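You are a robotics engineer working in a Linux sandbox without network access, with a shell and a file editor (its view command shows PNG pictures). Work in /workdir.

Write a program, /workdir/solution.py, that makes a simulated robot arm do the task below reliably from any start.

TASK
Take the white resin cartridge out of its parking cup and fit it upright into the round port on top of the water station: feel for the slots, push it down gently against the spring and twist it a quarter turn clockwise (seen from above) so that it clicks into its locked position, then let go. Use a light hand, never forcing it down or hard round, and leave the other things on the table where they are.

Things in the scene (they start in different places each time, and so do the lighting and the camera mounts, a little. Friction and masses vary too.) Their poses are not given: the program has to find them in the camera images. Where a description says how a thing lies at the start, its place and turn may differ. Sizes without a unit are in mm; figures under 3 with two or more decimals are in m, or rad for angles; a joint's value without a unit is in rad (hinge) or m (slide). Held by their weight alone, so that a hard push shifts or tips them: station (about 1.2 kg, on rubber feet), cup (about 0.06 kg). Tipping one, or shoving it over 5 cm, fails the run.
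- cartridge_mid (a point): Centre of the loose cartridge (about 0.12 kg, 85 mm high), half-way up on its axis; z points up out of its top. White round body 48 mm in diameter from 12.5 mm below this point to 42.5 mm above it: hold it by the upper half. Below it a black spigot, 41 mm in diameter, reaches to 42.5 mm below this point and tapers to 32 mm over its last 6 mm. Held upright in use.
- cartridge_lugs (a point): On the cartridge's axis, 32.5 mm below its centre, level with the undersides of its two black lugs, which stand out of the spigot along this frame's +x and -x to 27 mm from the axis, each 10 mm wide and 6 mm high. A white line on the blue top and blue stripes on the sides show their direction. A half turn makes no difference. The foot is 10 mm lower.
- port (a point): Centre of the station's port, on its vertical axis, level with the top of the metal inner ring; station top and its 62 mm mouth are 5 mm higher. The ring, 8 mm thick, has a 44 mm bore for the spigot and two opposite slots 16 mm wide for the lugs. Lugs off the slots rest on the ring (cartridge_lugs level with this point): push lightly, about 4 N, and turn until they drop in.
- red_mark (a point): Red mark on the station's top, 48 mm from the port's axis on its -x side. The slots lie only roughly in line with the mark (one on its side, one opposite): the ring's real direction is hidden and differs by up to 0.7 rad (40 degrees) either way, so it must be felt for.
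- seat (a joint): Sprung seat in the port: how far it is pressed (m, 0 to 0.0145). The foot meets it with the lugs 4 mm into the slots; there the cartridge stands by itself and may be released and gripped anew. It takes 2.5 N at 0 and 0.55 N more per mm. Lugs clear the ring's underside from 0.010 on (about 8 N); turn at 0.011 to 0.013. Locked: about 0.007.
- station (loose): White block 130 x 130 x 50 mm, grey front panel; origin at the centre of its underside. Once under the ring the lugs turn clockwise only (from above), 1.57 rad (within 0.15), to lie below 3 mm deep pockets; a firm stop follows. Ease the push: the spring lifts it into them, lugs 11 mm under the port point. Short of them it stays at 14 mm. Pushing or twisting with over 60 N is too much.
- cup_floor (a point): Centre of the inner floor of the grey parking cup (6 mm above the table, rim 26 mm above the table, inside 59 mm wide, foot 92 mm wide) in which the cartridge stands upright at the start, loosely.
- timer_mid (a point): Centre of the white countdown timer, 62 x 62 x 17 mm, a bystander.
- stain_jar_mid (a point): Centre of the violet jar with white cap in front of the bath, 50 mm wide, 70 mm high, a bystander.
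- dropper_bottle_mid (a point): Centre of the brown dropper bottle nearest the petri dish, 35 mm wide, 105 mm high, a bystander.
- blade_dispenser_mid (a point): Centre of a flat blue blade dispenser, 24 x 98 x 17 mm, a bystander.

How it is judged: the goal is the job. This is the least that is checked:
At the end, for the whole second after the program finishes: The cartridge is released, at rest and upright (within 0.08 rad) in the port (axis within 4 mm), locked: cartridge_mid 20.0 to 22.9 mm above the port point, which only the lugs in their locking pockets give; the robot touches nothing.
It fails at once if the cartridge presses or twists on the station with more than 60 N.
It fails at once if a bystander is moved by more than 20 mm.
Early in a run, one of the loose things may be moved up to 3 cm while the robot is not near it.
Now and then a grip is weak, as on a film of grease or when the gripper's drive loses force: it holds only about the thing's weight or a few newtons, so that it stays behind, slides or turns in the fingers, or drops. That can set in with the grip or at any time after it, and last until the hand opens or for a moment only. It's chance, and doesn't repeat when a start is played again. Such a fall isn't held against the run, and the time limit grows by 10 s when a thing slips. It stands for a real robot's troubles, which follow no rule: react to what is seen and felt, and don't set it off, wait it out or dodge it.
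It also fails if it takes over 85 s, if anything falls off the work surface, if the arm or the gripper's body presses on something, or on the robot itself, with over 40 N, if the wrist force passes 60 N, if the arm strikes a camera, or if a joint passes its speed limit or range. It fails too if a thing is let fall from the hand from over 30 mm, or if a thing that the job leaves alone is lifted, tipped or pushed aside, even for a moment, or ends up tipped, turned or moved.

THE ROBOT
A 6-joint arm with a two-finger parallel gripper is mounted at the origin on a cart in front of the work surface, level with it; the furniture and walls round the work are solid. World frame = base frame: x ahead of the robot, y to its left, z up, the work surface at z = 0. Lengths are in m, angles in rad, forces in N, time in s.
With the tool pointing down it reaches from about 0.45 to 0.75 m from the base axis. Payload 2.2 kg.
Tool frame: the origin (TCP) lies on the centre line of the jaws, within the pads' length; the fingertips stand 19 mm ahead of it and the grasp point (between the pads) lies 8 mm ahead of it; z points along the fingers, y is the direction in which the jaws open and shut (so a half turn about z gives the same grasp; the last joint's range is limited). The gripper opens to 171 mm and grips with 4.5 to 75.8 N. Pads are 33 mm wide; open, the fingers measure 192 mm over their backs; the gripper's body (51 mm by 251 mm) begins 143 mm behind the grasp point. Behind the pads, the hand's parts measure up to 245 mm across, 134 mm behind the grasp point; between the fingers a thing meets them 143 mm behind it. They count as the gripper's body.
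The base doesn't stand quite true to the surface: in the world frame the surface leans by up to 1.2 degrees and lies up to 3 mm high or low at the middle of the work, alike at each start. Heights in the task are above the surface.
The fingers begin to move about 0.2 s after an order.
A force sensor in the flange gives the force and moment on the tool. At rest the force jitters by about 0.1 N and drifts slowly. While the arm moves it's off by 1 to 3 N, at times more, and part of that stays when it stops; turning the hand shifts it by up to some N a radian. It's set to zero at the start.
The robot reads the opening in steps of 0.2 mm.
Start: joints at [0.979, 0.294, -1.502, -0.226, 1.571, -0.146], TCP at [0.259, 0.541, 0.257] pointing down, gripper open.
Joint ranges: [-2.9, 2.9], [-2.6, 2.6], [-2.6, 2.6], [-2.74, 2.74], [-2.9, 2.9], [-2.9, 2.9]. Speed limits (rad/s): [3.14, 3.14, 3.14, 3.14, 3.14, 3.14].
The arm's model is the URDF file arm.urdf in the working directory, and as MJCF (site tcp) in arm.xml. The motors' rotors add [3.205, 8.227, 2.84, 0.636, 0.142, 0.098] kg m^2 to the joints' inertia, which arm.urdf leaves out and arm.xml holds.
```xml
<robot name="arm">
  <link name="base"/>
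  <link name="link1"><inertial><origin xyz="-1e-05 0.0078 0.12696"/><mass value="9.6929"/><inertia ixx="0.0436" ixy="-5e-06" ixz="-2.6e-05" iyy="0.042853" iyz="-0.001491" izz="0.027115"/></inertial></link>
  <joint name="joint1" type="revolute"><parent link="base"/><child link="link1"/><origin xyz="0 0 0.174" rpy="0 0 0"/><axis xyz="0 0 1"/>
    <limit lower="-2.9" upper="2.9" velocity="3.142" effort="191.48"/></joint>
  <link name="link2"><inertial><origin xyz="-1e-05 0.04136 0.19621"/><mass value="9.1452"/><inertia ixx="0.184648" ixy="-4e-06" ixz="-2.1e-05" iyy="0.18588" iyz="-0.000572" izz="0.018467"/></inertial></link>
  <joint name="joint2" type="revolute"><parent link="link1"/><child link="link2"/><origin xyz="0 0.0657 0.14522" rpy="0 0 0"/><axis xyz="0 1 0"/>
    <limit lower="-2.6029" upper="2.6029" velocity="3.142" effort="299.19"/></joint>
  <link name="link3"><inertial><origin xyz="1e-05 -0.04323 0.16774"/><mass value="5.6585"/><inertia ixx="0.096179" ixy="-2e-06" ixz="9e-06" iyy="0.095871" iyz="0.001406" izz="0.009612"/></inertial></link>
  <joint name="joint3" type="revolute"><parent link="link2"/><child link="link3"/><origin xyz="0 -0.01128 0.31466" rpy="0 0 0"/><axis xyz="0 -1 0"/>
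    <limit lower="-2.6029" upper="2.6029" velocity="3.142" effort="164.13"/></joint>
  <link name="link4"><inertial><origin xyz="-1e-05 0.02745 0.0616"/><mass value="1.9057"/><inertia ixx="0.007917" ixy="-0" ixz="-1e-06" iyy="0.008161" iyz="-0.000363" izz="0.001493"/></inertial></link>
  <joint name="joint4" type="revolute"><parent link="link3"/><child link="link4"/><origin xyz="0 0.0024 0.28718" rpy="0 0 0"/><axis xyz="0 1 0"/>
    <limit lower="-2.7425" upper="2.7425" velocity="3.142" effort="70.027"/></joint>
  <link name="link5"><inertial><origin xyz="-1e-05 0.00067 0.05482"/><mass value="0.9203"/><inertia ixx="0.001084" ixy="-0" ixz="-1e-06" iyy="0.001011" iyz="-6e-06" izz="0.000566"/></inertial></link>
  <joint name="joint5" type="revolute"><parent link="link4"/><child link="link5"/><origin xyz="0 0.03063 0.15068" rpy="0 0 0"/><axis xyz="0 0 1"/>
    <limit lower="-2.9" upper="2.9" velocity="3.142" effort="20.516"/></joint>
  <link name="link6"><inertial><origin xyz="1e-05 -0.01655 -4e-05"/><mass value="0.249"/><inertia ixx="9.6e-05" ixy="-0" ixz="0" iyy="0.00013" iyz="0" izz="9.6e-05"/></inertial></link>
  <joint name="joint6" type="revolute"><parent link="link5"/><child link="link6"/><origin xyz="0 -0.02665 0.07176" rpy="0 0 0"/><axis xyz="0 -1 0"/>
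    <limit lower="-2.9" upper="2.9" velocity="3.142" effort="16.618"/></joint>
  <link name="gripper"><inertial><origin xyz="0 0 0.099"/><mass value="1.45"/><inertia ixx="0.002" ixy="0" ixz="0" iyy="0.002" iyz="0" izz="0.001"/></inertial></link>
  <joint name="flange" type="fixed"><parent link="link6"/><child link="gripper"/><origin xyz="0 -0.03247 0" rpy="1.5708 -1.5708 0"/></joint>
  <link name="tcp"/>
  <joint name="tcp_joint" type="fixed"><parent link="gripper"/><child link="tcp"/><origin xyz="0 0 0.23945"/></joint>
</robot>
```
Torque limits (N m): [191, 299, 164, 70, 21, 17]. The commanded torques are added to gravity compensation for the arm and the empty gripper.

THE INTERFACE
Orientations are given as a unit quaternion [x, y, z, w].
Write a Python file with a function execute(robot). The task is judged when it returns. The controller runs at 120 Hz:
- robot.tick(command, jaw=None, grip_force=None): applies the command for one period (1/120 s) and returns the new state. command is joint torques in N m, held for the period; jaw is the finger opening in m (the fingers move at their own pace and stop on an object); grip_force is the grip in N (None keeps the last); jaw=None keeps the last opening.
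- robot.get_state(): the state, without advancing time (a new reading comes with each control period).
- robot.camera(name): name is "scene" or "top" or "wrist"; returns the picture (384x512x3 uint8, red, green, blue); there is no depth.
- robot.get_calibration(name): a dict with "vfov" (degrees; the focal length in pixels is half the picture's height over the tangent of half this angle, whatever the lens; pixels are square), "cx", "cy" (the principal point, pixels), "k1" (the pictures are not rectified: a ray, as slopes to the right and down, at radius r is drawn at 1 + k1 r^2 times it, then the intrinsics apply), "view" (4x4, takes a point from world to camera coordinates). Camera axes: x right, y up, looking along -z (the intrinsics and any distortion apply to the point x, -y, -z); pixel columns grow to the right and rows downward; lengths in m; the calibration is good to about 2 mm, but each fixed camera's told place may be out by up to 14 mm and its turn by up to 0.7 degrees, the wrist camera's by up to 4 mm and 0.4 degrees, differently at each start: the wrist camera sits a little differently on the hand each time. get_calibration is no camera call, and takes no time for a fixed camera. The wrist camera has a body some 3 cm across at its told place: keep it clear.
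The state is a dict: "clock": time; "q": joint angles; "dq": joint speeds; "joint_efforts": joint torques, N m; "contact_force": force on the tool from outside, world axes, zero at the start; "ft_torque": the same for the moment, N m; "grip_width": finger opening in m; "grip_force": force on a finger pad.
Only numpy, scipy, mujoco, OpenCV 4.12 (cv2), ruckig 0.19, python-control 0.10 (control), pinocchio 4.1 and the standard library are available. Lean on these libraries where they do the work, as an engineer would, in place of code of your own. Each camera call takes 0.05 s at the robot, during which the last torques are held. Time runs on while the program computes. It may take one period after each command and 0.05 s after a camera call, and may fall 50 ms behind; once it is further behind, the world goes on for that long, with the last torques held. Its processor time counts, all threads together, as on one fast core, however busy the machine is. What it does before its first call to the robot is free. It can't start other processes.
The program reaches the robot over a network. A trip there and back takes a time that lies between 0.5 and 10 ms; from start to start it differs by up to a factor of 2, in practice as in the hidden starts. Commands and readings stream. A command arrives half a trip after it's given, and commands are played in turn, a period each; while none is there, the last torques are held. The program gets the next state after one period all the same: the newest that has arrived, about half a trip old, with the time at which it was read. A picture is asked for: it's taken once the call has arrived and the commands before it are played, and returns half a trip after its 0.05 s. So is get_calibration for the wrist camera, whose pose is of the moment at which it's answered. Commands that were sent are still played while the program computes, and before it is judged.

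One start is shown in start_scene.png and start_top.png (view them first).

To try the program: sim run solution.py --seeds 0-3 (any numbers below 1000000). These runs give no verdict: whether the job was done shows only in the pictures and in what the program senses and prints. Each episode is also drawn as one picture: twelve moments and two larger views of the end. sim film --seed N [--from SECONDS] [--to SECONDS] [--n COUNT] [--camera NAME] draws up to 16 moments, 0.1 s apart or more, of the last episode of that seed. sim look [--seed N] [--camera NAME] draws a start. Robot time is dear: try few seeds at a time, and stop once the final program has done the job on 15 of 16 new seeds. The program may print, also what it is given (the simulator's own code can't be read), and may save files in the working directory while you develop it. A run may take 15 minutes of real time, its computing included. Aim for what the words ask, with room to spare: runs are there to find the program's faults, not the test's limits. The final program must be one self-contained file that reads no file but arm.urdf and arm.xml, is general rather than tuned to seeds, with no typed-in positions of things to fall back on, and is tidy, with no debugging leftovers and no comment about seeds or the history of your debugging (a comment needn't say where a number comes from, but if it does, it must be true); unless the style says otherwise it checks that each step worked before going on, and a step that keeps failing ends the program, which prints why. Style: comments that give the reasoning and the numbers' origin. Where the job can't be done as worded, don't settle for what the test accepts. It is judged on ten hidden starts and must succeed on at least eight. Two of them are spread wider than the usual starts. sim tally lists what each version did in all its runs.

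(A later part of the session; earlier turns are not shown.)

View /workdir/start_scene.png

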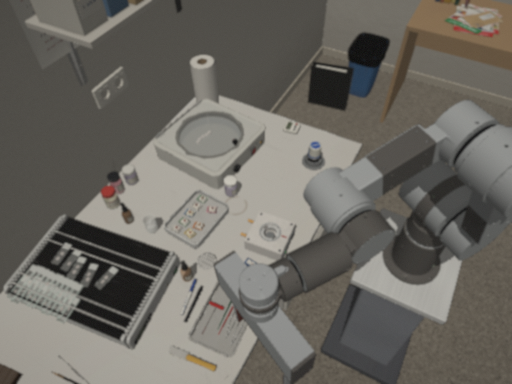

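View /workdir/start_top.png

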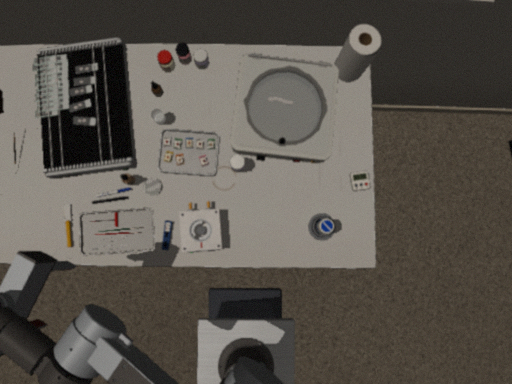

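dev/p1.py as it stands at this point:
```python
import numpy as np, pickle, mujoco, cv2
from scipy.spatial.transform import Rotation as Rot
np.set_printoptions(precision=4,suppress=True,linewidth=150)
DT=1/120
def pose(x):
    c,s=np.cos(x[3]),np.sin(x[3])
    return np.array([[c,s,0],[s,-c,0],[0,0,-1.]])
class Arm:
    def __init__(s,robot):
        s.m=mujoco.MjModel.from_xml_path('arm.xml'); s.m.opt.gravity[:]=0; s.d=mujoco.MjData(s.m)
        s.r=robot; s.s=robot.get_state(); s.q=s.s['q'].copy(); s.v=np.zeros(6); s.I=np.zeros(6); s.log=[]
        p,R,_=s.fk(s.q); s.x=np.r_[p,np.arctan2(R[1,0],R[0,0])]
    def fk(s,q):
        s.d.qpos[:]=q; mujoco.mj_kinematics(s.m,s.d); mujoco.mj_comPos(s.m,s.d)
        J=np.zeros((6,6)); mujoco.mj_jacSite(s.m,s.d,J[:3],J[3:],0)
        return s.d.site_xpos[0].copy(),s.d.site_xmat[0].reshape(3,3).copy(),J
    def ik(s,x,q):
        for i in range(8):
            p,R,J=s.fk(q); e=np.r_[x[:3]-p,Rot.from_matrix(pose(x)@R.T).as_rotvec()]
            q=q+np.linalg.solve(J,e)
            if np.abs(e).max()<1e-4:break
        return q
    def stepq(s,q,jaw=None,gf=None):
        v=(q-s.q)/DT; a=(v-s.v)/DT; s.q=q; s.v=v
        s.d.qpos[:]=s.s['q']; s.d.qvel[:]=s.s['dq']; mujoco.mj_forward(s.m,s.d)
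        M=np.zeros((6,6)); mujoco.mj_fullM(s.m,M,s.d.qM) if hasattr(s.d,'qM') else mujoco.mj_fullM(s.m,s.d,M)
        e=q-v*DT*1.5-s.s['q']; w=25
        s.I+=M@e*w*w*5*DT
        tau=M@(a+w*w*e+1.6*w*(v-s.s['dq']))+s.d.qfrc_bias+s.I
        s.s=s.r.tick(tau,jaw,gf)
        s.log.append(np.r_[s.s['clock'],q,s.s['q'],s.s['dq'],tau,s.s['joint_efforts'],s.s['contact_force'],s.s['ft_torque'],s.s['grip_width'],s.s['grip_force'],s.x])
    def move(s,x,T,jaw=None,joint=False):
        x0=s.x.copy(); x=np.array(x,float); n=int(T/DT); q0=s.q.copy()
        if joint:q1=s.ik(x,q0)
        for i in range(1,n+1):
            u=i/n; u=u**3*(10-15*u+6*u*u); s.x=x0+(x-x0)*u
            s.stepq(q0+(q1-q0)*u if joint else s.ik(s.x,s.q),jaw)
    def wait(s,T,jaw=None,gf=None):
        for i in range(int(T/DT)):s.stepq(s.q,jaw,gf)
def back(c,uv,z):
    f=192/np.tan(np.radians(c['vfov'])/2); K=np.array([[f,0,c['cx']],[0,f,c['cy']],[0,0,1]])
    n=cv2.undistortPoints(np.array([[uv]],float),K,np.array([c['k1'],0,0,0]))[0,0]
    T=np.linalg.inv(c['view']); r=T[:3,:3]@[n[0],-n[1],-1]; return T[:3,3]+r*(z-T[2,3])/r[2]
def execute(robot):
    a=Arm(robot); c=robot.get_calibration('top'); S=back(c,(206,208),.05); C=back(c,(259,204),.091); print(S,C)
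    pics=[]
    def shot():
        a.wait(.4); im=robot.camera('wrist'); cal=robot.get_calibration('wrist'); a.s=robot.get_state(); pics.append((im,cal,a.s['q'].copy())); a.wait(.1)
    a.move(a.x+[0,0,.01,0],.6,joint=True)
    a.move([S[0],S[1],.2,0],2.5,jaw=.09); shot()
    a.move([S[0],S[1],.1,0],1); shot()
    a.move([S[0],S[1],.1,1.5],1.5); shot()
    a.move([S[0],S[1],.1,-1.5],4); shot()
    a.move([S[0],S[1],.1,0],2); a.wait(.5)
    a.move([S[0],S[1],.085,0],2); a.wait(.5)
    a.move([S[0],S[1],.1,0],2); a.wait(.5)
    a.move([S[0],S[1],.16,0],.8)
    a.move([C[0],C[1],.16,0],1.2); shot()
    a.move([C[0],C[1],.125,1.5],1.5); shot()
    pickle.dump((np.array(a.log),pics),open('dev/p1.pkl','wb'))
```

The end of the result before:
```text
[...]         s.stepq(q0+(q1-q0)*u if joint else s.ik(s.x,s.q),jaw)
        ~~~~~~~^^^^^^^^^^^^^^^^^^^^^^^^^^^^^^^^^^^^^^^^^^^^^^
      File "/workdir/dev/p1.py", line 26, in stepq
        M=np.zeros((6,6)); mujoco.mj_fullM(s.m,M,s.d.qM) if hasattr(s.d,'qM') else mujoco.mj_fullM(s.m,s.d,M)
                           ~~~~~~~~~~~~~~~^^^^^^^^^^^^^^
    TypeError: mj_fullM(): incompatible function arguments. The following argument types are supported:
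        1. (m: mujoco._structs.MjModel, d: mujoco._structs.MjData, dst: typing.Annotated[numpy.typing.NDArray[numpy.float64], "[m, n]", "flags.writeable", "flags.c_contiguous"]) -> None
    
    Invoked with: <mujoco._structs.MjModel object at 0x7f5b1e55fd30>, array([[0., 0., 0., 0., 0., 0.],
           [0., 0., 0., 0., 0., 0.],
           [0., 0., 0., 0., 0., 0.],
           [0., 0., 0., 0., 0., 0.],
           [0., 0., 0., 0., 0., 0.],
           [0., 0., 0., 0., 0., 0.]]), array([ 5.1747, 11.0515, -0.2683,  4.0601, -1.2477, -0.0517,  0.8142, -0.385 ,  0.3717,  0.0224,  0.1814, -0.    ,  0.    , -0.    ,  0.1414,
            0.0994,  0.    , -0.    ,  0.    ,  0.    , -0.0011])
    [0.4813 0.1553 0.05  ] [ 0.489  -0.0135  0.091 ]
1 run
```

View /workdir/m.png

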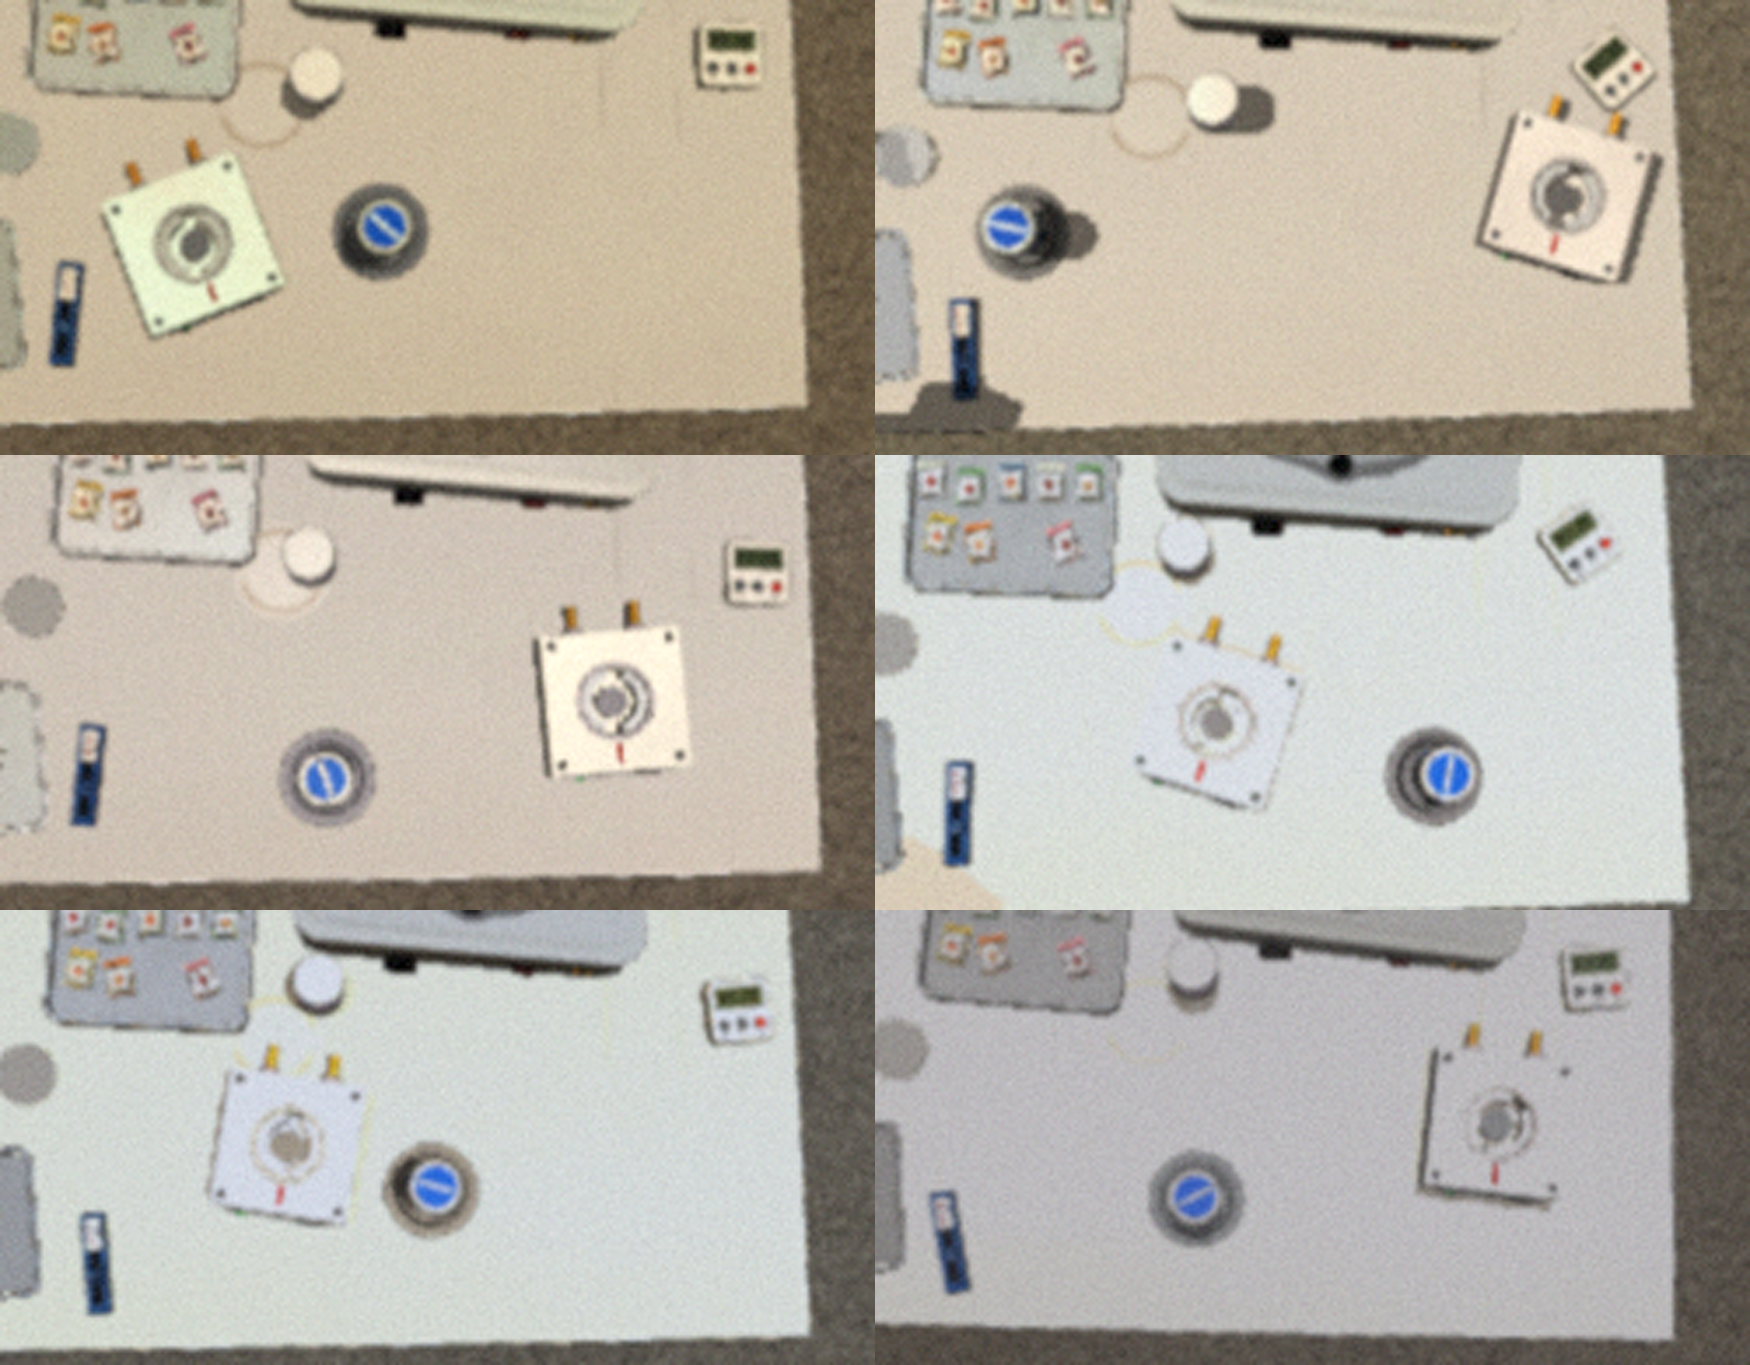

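```bash
cd /workdir; sed -i "s/mujoco.mj_fullM(s.m,M,s.d.qM) if hasattr(s.d,'qM') else //" dev/p1.py; sim run dev/p1.py --seeds 1
cat > dev/v1.py <<'E'
import pickle,numpy as np,cv2,matplotlib; matplotlib.use('Agg'); import matplotlib.pyplot as P
L,pics=pickle.load(open('dev/p1.pkl','rb'))
im=[cv2.resize(p[0][...,::-1],None,fx=1.6,fy=1.6,interpolation=cv2.INTER_CUBIC) for p in pics]
cv2.imwrite('m.png',np.vstack([np.hstack(im[i:i+2]) for i in (0,2,4)]))
f,a=P.subplots(6,1,figsize=(18,16),sharex=True);t=L[:,0]
a[0].plot(t,L[:,13:19]);a[1].plot(t,1e3*(L[:,1:7]-L[:,7:13]-L[:,13:19]*2/120));a[2].plot(t,L[:,19:25]);a[3].plot(t,L[:,31:34]);a[4].plot(t,L[:,34:37]);a[5].plot(t,L[:,39:43])
for x in a:x.grid()
a[0].legend('123456');P.tight_layout();P.savefig('g.png',dpi=90)
print(np.unique(np.round(np.diff(t),4),return_counts=True))
E
python3 dev/v1.py
```

View /workdir/m.png

View /workdir/g.png

```text
seed 1: ran (25.21 s)
  peaks (forces smoothed over 0.04 s; joint_speed as a share of its limit): {'wrist_N': 2.54, 'joint_speed': 0.6}
  printed:
    [0.4813 0.1553 0.05  ] [ 0.489  -0.0135  0.091 ]
seed 1 drawn, picture: /workdir/pics/film_3_1.png
1 run
(array([0.0083, 0.0084, 0.0583, 0.0584, 0.0667]), array([1884,  941,    3,    2,    1]))
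```

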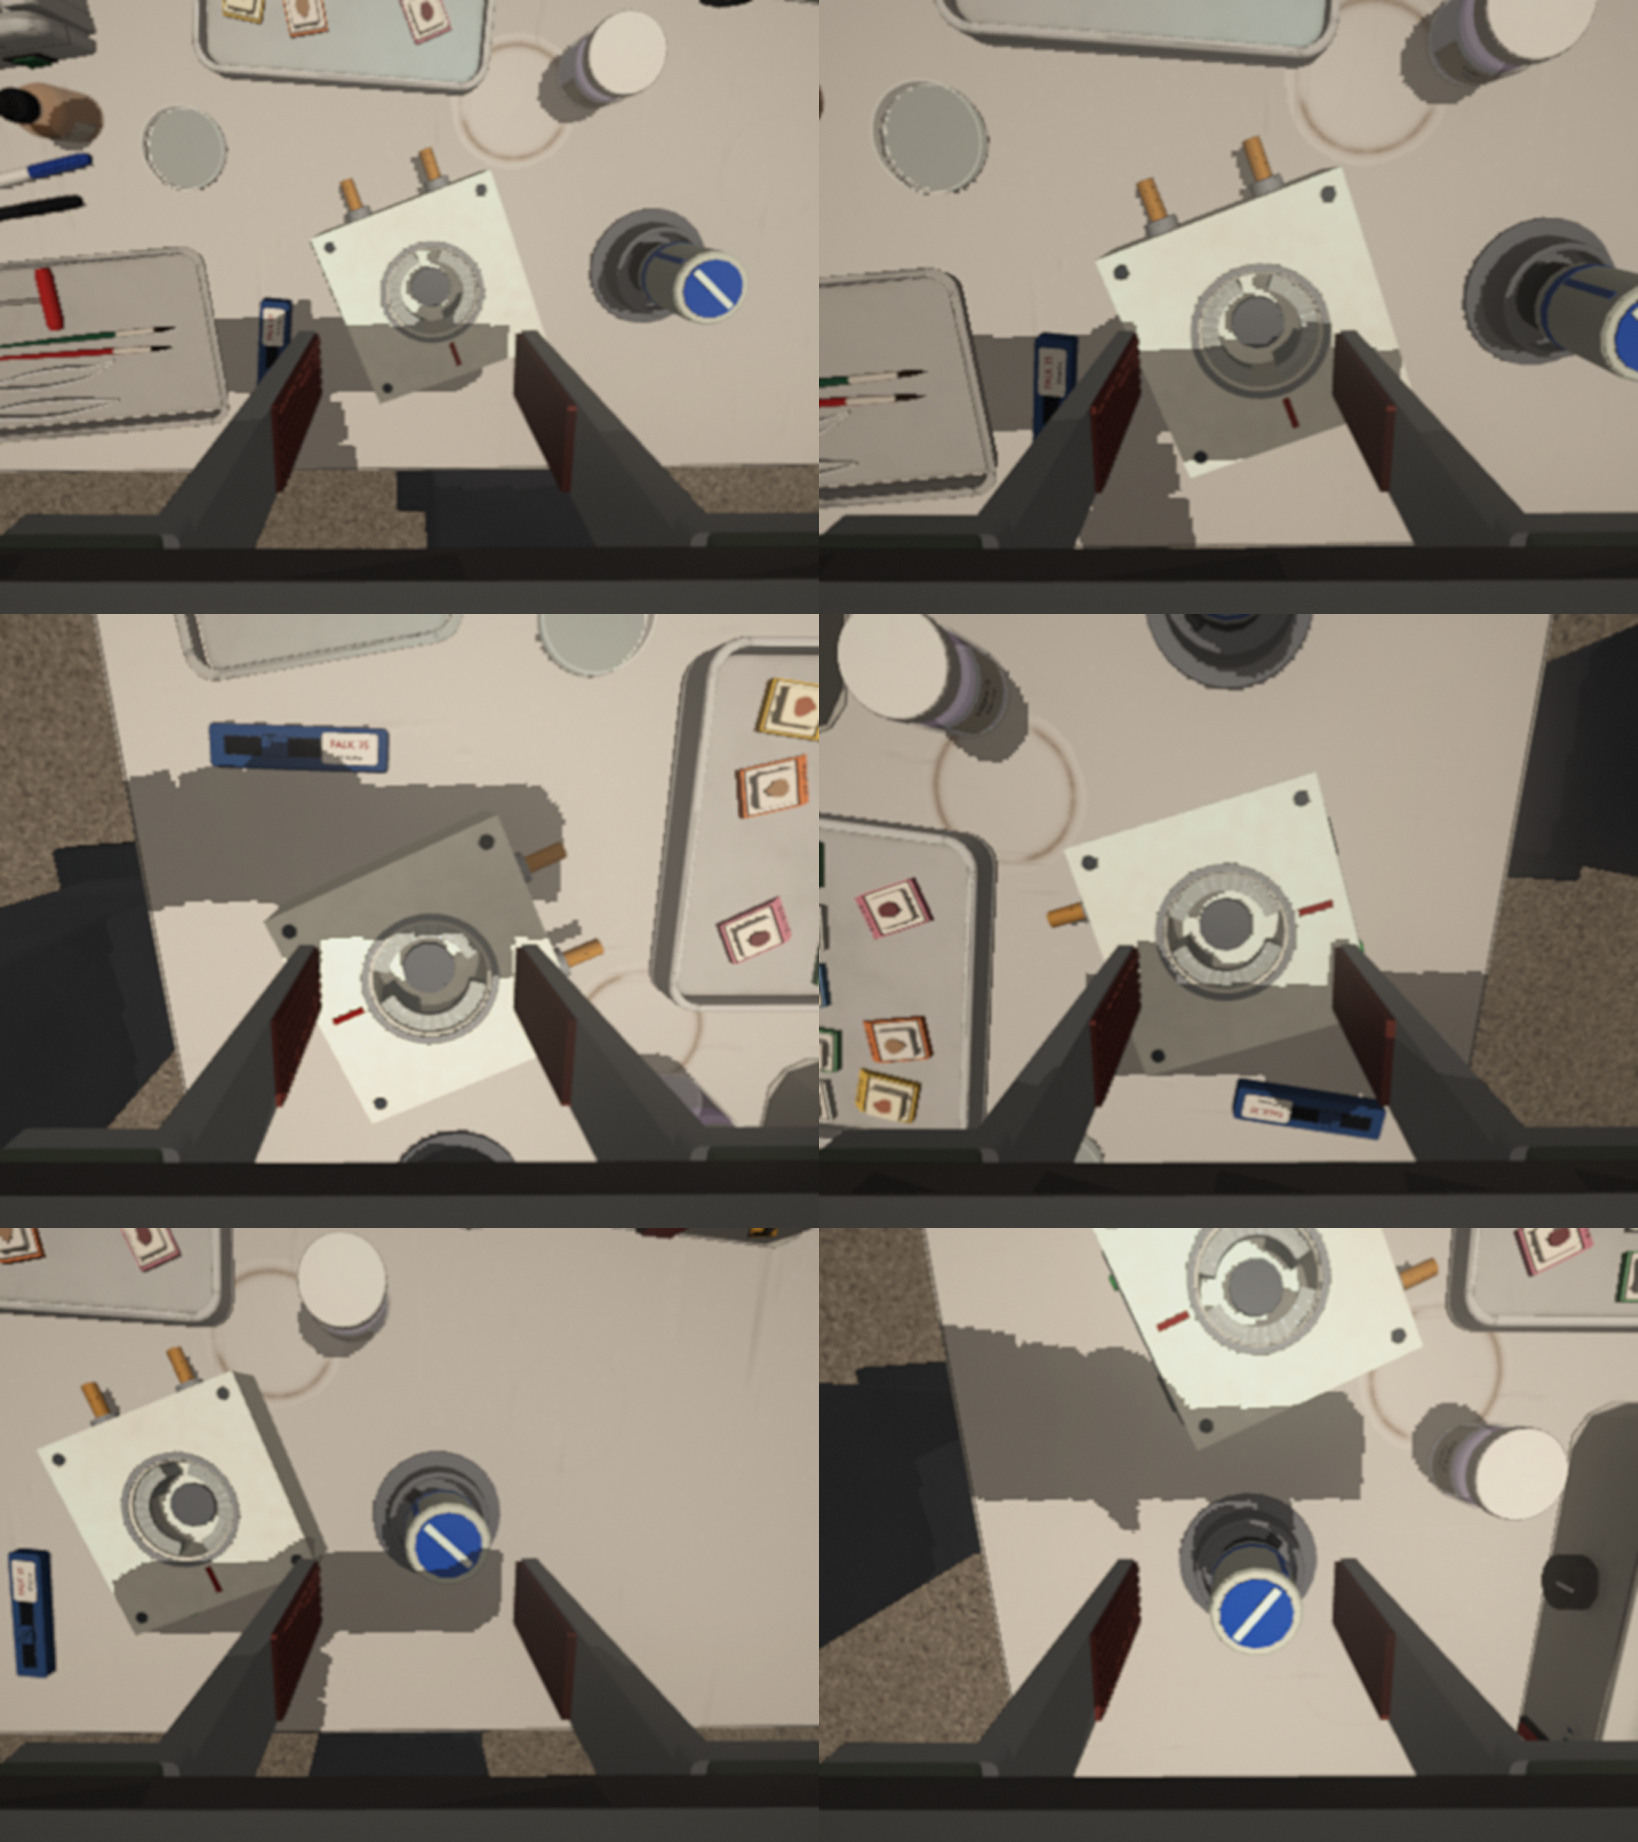

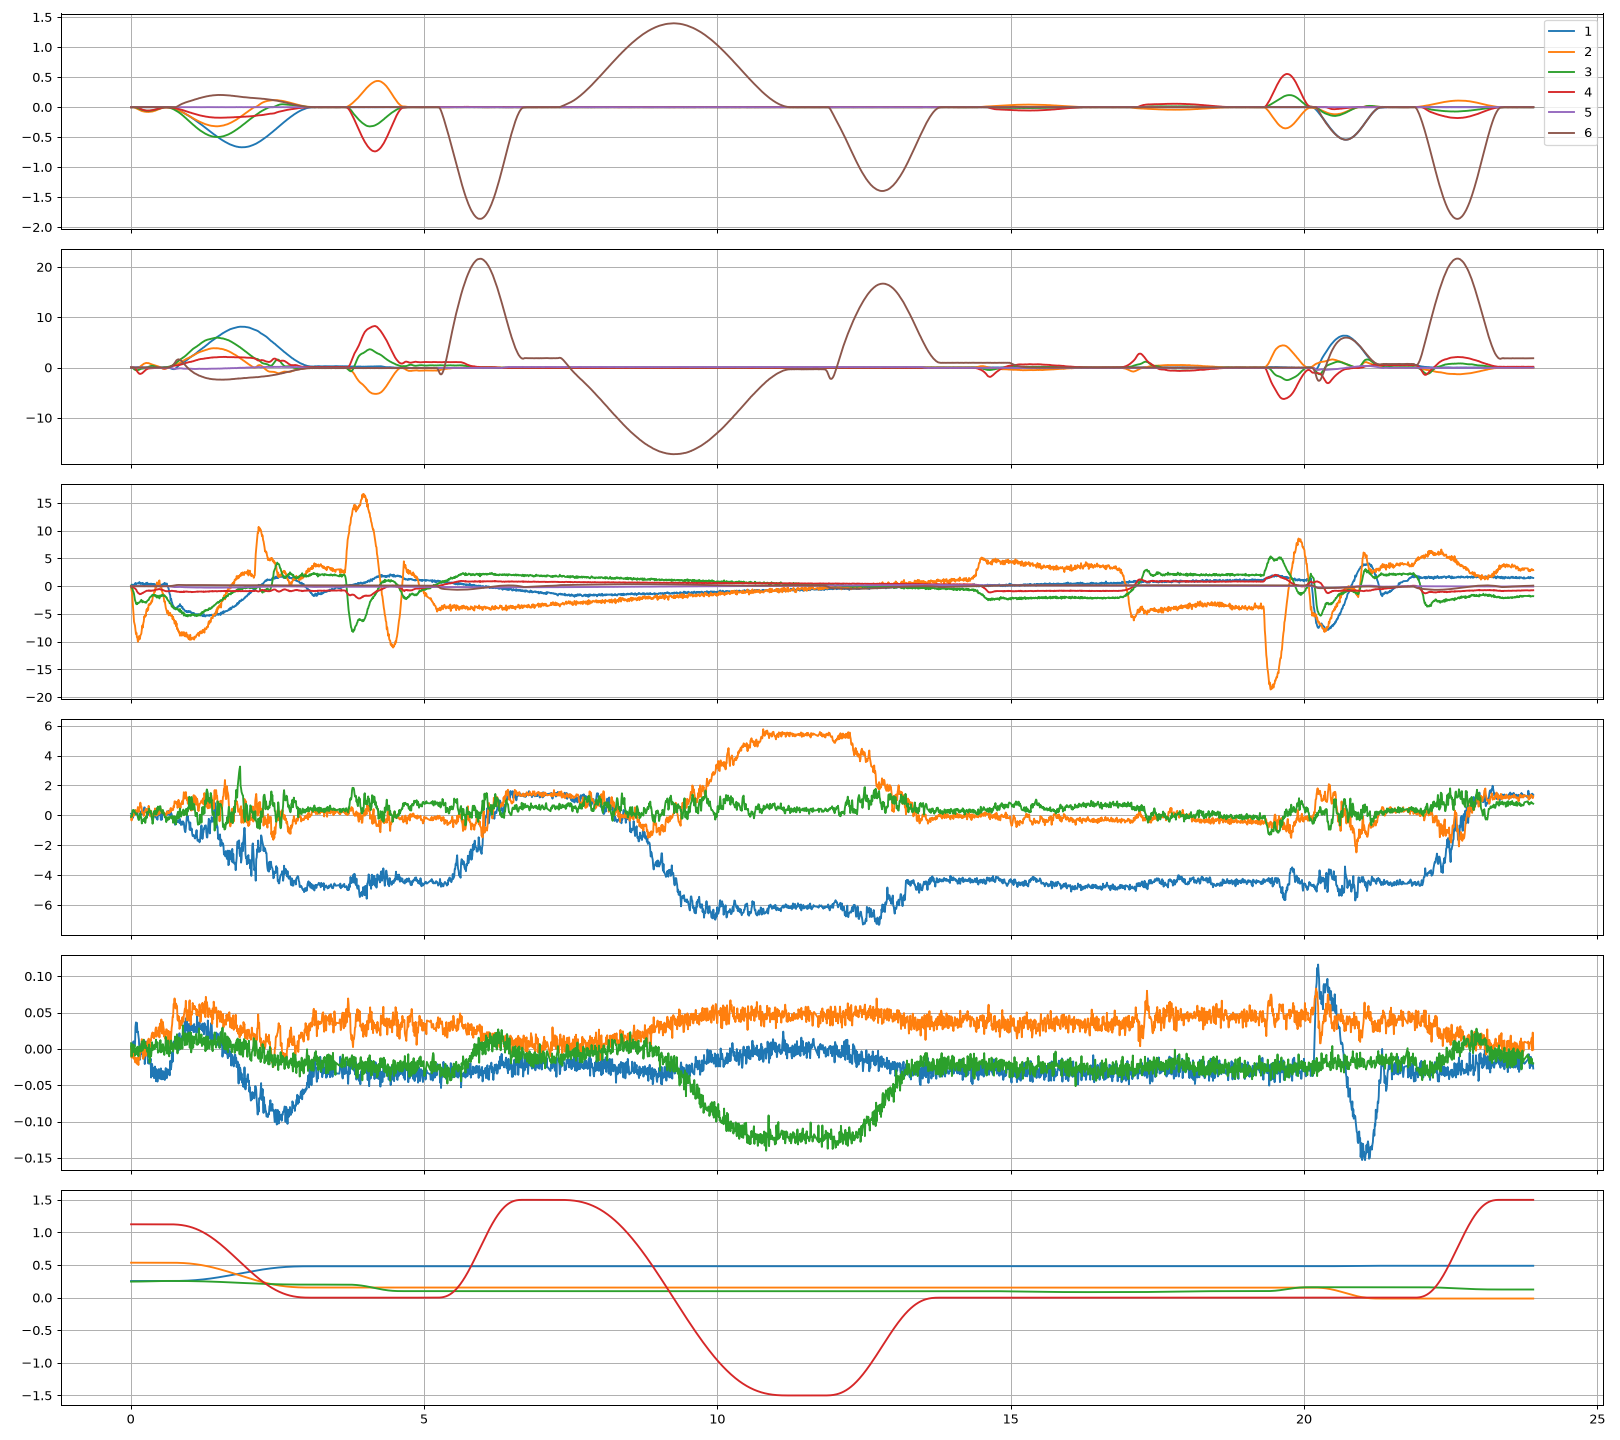

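```bash
cd /workdir; cat > dev/geo.py <<'E'
import pickle,numpy as np,cv2,sys,mujoco
sys.path.insert(0,'dev'); from p1 import *
from scipy.optimize import least_squares
L,pics=pickle.load(open('dev/p1.pkl','rb'))
class Rb:
    def get_state(s):return {'q':pics[0][2]}
a=Arm(Rb())
def TT(q):
    p,R,_=a.fk(q);T=np.eye(4);T[:3,:3]=R;T[:3,3]=p;return T
for im,c,q in pics:
    X=np.linalg.inv(TT(q))@np.linalg.inv(c['view']); print(X[:3,3]*1e3,Rot.from_matrix(X[:3,:3]).as_rotvec(),q)
def proj(c,P,D=np.zeros(6)):
    p=P@c['view'][:3,:3].T+c['view'][:3,3]; p=Rot.from_rotvec(D[3:]).apply(p)+D[:3]
    n=np.stack([p[...,0],-p[...,1]],-1)/-p[...,2:]; f=192/np.tan(np.radians(c['vfov'])/2)
    return n*(1+c['k1']*(n**2).sum(-1,keepdims=True))*f+[c['cx'],c['cy']]
# hand-clicked in the montage
obs={0:{0:(329,247),1:(481,190),2:(387,388),4:(455,354),5:(428,286)},1:{0:(1121,272),1:(1328,194),2:(1200,457),4:(1291,412),5:(1256,320)},
2:{0:(486,842),2:(289,931),3:(380,1103),4:(348,1016),5:(428,968)},3:{0:(1158,1056),1:(1089,863),3:(1301,798),4:(1316,908),5:(1226,923)},4:{0:(58,1460),1:(223,1393),2:(141,1617),3:(296,1560),4:(213,1579),5:(193,1504)},5:{1:(1398,1335),3:(1206,1426),4:(1173,1321),5:(1254,1287)}}
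O=[]
for i,o in obs.items():
    g=pics[i][0].astype(float)
    for k,uv in o.items():
        uv=(np.array(uv)-[819*(i%2),614*(i//2)]+.5)/1.6-.5
        if k<4:
            u,v=np.round(uv).astype(int); w=g[v-7:v+8,u-7:u+8].mean(2); w=np.clip(.7*np.median(w)-w,0,None); Y,X=np.mgrid[-7:8,-7:8]; uv=np.array([u+(w*X).sum()/w.sum(),v+(w*Y).sum()/w.sum()])
        O.append((i,k,uv))
def res(x):
    P=x[6:].reshape(-1,3); return np.r_[np.concatenate([(proj(pics[i][1],P[k],x[:6])-uv)*(1 if k<4 else .3) for i,k,uv in O]),x[:3]/.003*.2,x[3:6]/.005*.2]
r=least_squares(res,np.r_[np.zeros(6),np.tile([.48,.15,.05],6)],x_scale=1e-3); print(r.x[:6]*1e3,np.round(r.fun,2)); P=r.x[6:].reshape(-1,3); C=P[:4].mean(0); 
e=(P[0]+P[1]-P[2]-P[3]); y=np.arctan2(e[1],e[0]); print(C,y); print(Rot.from_euler('z',-y).apply(P-C)*1e3)
D=r.x[:6]
out=[]
for i in range(6):
    g=np.mgrid[-90:90:.4,-90:90:.4]*1e-3; Q=Rot.from_euler('z',y).apply(np.stack([-g[0],-g[1],0*g[0]],-1).reshape(-1,3))+C
    uv=proj(pics[i][1],Q,D).reshape(450,450,2).astype('f4'); o=cv2.remap(pics[i][0],uv,None,cv2.INTER_CUBIC)[...,::-1].copy(); cv2.circle(o,(225,225),77,(0,0,255)); out.append(o)
ob=[(0,(709,288)),(4,(447,1543)),(5,(1256,1612))]
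ob=[(i,(np.array(uv)-[819*(i%2),614*(i//2)]+.5)/1.6-.5) for i,uv in ob]
r=least_squares(lambda x:np.concatenate([proj(pics[i][1],x,D)-uv for i,uv in ob]),[.48,0,.09]);print(r.x,r.fun)
for i in (0,4,5):
    g=np.mgrid[-45:45:.2,-45:45:.2]*1e-3; Q=np.stack([-g[0],-g[1],0*g[0]],-1).reshape(-1,3)+r.x
    uv=proj(pics[i][1],Q,D).reshape(450,450,2).astype('f4'); o=cv2.remap(pics[i][0],uv,None,cv2.INTER_CUBIC)[...,::-1].copy(); cv2.circle(o,(225,225),100,(0,0,255));cv2.circle(o,(225,225),120,(0,255,0)); out.append(o)
cv2.imwrite('m.png',np.vstack([np.hstack(out[i:i+3]) for i in (0,3,6)]))
for r_ in (.35,.38,.4,.45,.5,.6,.7,.75,.78):
  for z in (.03,.06,.15,.25):
    q=pics[0][2]
    for u in np.linspace(0,1,20): q=a.ik(np.array([.48,.155,.2,0])*(1-u)+u*np.array([r_,0,z,0]),q)
    print(r_,z,q)
E
python3 dev/geo.py
```

View /workdir/m.png

```text
[  83.5671   -7.4546 -219.3262] [2.0961 2.097  0.2484] [ 0.1381  0.07   -1.9884 -0.4877  1.5709  0.1385]
[  83.5665   -7.4573 -219.3362] [2.0961 2.097  0.2484] [ 0.1384  0.2997 -2.1521 -0.8811  1.5709  0.1385]
[  83.5675   -7.4575 -219.3332] [2.0961 2.097  0.2484] [ 0.1384  0.2991 -2.1517 -0.8799  1.5707 -1.3635]
[  83.5623   -7.453  -219.3318] [2.0961 2.097  0.2484] [ 0.1383  0.2991 -2.1517 -0.8799  1.5707  1.6387]
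[  83.5693   -7.4524 -219.3385] [2.0961 2.0971 0.2484] [-0.208   0.0963 -2.1248 -0.6507  1.5708 -0.2081]
[  83.5642   -7.4549 -219.3382] [2.0961 2.097  0.2484] [-0.2074  0.1845 -2.1813 -0.795   1.5708 -1.7092]
[   7.494    -8.0307   -2.0514    6.0524   26.8416 -135.4297] [-0.15 -0.02  1.11 -0.6   0.42  0.7   0.28  0.13  0.6   0.12 -0.08 -0.08 -0.52  0.05 -0.11 -0.39 -0.11  0.01  0.16  0.19 -0.13  0.08  0.39 -0.2
  0.31 -0.14  0.13 -0.09 -0.   -0.48  0.01 -0.68  0.3   0.   -0.37  0.15 -0.28 -0.05 -0.11  0.14 -0.54  0.08 -0.23  0.14 -0.06  0.36  0.06  0.53
  0.01  0.16  0.05  0.08 -0.03 -0.11 -0.24  0.27 -0.19 -0.03  0.2  -0.07  0.5  -0.54 -0.14  0.24  1.07 -5.42]
[0.4898 0.1428 0.0357] 0.5002578742755369
[[ 58.4263  58.2936   0.6964]
 [ 58.1103 -58.2936  -1.3601]
 [-58.1772  58.4047   0.5527]
 [-58.3594 -58.4047   0.111 ]
 [-50.8217  -0.167    0.278 ]
 [ -0.0155   0.4976 -24.2444]]
[ 0.5081 -0.0345  0.0676] [-7.1807 15.4182  4.545  -6.7568  6.8665  1.397 ]
0.35 0.03 [-0.2525  0.343  -2.7616 -1.5337  1.5708 -0.2525]
0.35 0.06 [-0.2525  0.0956 -2.7403 -1.2652  1.5708 -0.2525]
0.35 0.15 [-0.2525 -0.396  -2.5618 -0.595   1.5708 -0.2525]
0.35 0.25 [-0.2525 -0.5647 -2.2628 -0.1273  1.5708 -0.2525]
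0.38 0.03 [-0.2322  0.362  -2.6542 -1.4453  1.5708 -0.2322]
0.38 0.06 [-0.2322  0.1666 -2.6372 -1.233   1.5708 -0.2322]
0.38 0.15 [-0.2322 -0.2586 -2.484  -0.6546  1.5708 -0.2322]
0.38 0.25 [-0.2322 -0.4416 -2.2055 -0.1932  1.5708 -0.2322]
0.4 0.03 [-0.2204  0.3816 -2.5825 -1.3934  1.5708 -0.2204]
0.4 0.06 [-0.2204  0.2103 -2.5675 -1.2069  1.5708 -0.2204]
0.4 0.15 [-0.2204 -0.1776 -2.4274 -0.679   1.5708 -0.2204]
0.4 0.25 [-0.2204 -0.3636 -2.1618 -0.2274  1.5708 -0.2204]
0.45 0.03 [-0.1956  0.4446 -2.4014 -1.2752  1.5708 -0.1956]
0.45 0.06 [-0.1956  0.3134 -2.3895 -1.1321  1.5708 -0.1956]
0.45 0.15 [-0.1956 -0.0013 -2.2735 -0.7014  1.5708 -0.1956]
0.45 0.25 [-0.1956 -0.1815 -2.0351 -0.2828  1.5708 -0.1956]
0.5 0.03 [-0.1758  0.5197 -2.2153 -1.1642  1.5708 -0.1758]
0.5 0.06 [-0.1758  0.4135 -2.2052 -1.0478  1.5708 -0.1758]
0.5 0.15 [-0.1758  0.1514 -2.1044 -0.6851  1.5708 -0.1758]
0.5 0.25 [-0.1758 -0.0139 -1.8862 -0.3015  1.5708 -0.1758]
0.6 0.03 [-0.1463  0.6966 -1.8147 -0.9405  1.5708 -0.1463]
0.6 0.06 [-0.1463  0.6198 -1.8064 -0.8554  1.5708 -0.1463]
0.6 0.15 [-0.1463  0.4281 -1.7207 -0.5781  1.5708 -0.1463]
0.6 0.25 [-0.1463  0.2999 -1.5217 -0.2508  1.5708 -0.1463]
0.7 0.03 [-0.1253  0.9175 -1.3393 -0.686   1.5708 -0.1253]
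0.7 0.06 [-0.1253  0.858  -1.331  -0.6182  1.5708 -0.1253]
0.7 0.15 [-0.1253  0.7143 -1.2435 -0.387   1.5708 -0.1253]
0.7 0.25 [-0.1253  0.6322 -1.024  -0.0854  1.5708 -0.1253]
0.75 0.03 [-0.1169  1.0592 -1.0396 -0.528   1.5708 -0.1169]
0.75 0.06 [-0.1169  1.0064 -1.0302 -0.4658  1.5708 -0.1169]
0.75 0.15 [-0.1169  0.8865 -0.929  -0.2446  1.5708 -0.1169]
0.75 0.25 [-0.1169  0.8483 -0.6482  0.0742  1.5708 -0.1169]
0.78 0.03 [-0.1124  1.1663 -0.8145 -0.41    1.5708 -0.1124]
0.78 0.06 [-0.1124  1.1174 -0.8034 -0.35    1.5708 -0.1124]
0.78 0.15 [-0.1124  1.0176 -0.6788 -0.1256  1.5708 -0.1124]
0.78 0.25 [-0.1124  1.0744 -0.2159  0.2805  1.5708 -0.1124]
```

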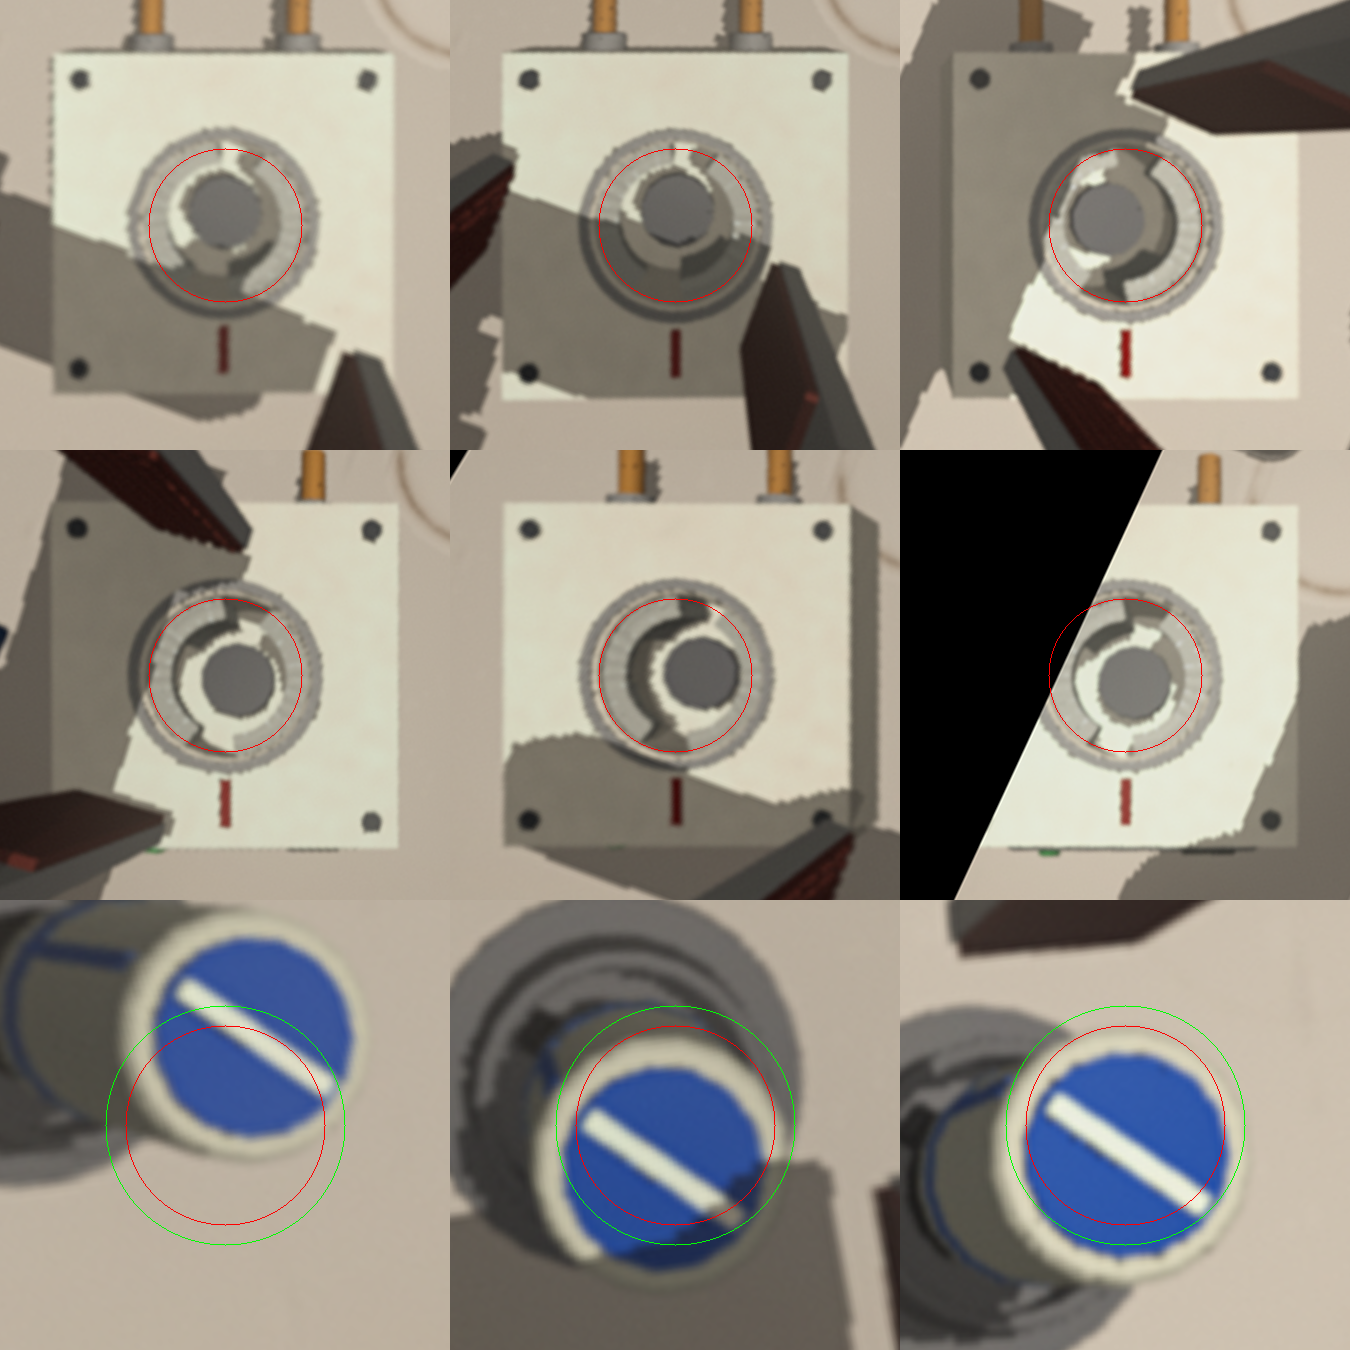

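```bash
cd /workdir; cat >> dev/geo.py <<'E'
print('----')
for i,k,uv in O: print(i,k,back(pics[i][1],uv,.05)*1e3)
for i,uv in ob: print(i,back(pics[i][1],uv,.091)*1e3)
for p in pics: print({k:v for k,v in p[1].items() if k!='view'})
E
python3 dev/geo.py | sed -n '/----/,$p'
```

```text
----
0 0 [517.4829 216.5578  50.    ]
0 1 [556.3998 112.9985  50.    ]
0 2 [413.596 177.511  50.   ]
0 4 [439.7444 127.9555  50.    ]
0 5 [490.064  147.9641  50.    ]
1 0 [517.5282 216.4748  50.    ]
1 1 [556.6276 112.7134  50.    ]
1 2 [413.9267 177.2743  50.    ]
1 4 [440.4628 127.5969  50.    ]
1 5 [492.2151 147.2664  50.    ]
2 0 [517.353  211.7097  50.    ]
2 2 [413.3235 172.5116  50.    ]
2 3 [452.5542  69.3419  50.    ]
2 4 [439.5393 123.0783  50.    ]
2 5 [484.3661 147.3541  50.    ]
3 0 [522.3826 216.8493  50.    ]
3 1 [561.1444 112.521   50.    ]
3 3 [457.7204  73.3811  50.    ]
3 4 [444.3193 127.8641  50.    ]
3 5 [489.9965 139.0442  50.    ]
4 0 [540.3372 208.0335  50.    ]
4 1 [579.583 103.656  50.   ]
4 2 [436.6156 168.8031  50.    ]
4 3 [476.009   64.7365  50.    ]
4 4 [463.1035 119.1825  50.    ]
4 5 [512.3542 127.5356  50.    ]
5 1 [578.9774  99.1553  50.    ]
5 3 [475.5675  60.0557  50.    ]
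5 4 [462.8709 114.2385  50.    ]
5 5 [505.5737 127.6232  50.    ]
0 [496.9854 -26.7317  91.    ]
4 [497.7474 -28.5784  91.    ]
5 [495.3265 -32.2034  91.    ]
{'vfov': 59.697664661901875, 'cx': 254.1504506877315, 'cy': 190.4651336278054, 'k1': -0.007432965226219001}
{'vfov': 59.697664661901875, 'cx': 254.1504506877315, 'cy': 190.4651336278054, 'k1': -0.007432965226219001}
{'vfov': 59.697664661901875, 'cx': 254.1504506877315, 'cy': 190.4651336278054, 'k1': -0.007432965226219001}
{'vfov': 59.697664661901875, 'cx': 254.1504506877315, 'cy': 190.4651336278054, 'k1': -0.007432965226219001}
{'vfov': 59.697664661901875, 'cx': 254.1504506877315, 'cy': 190.4651336278054, 'k1': -0.007432965226219001}
{'vfov': 59.697664661901875, 'cx': 254.1504506877315, 'cy': 190.4651336278054, 'k1': -0.007432965226219001}
```

```bash
cd /workdir; python3 - <<'E'
s=open('dev/geo.py').read()
s=s.replace("P=x[6:].reshape(-1,3); return","P=x[6:24].reshape(-1,3); return").replace("proj(pics[i][1],P[k],x[:6])","proj(pics[i][1],P[k]+(i>3)*np.r_[x[24:26],0],x[:6])").replace("np.tile([.48,.15,.05],6)]","np.tile([.48,.15,.05],6),0,0]").replace("P=r.x[6:].reshape","P=r.x[6:24].reshape")
s=s[:s.index('for r_ in')]
open('dev/geo.py','w').write(s)
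E
python3 dev/geo.py | tail -n +7
```

View /workdir/m.png

```text
[-1.9648 -1.1814 -0.2745 -2.4153  2.0489  0.0322] [-0.02  0.09  0.02 -0.03  0.05 -0.09 -0.01 -0.06  0.34  0.09 -0.01 -0.01 -0.04 -0.06  0.01  0.21 -0.06  0.13  0.15  0.25 -0.04  0.02  0.11 -0.11
  0.04  0.05  0.04 -0.   -0.03 -0.4   0.03 -0.12 -0.06 -0.03  0.02  0.06 -0.14 -0.08 -0.11  0.19 -0.12 -0.12 -0.1   0.09  0.05 -0.01  0.09 -0.06
  0.02  0.05  0.05  0.02 -0.07  0.08 -0.05 -0.05 -0.07 -0.01  0.24  0.1  -0.13 -0.08 -0.02 -0.1   0.08  0.  ]
[0.4875 0.1425 0.051 ] 0.3609179625564268
[[ 55.2255  55.1438   0.769 ]
 [ 55.1328 -55.1438  -0.2298]
 [-55.1523  55.1647   0.2061]
 [-55.2061 -55.1647  -0.7452]
 [-48.114   -0.1242   0.1422]
 [  0.1106   0.465  -22.9299]]
[ 0.4983 -0.0317  0.0872] [ 0.0116 -0.0805  0.3147  0.4152  0.2738 -0.3309]
```

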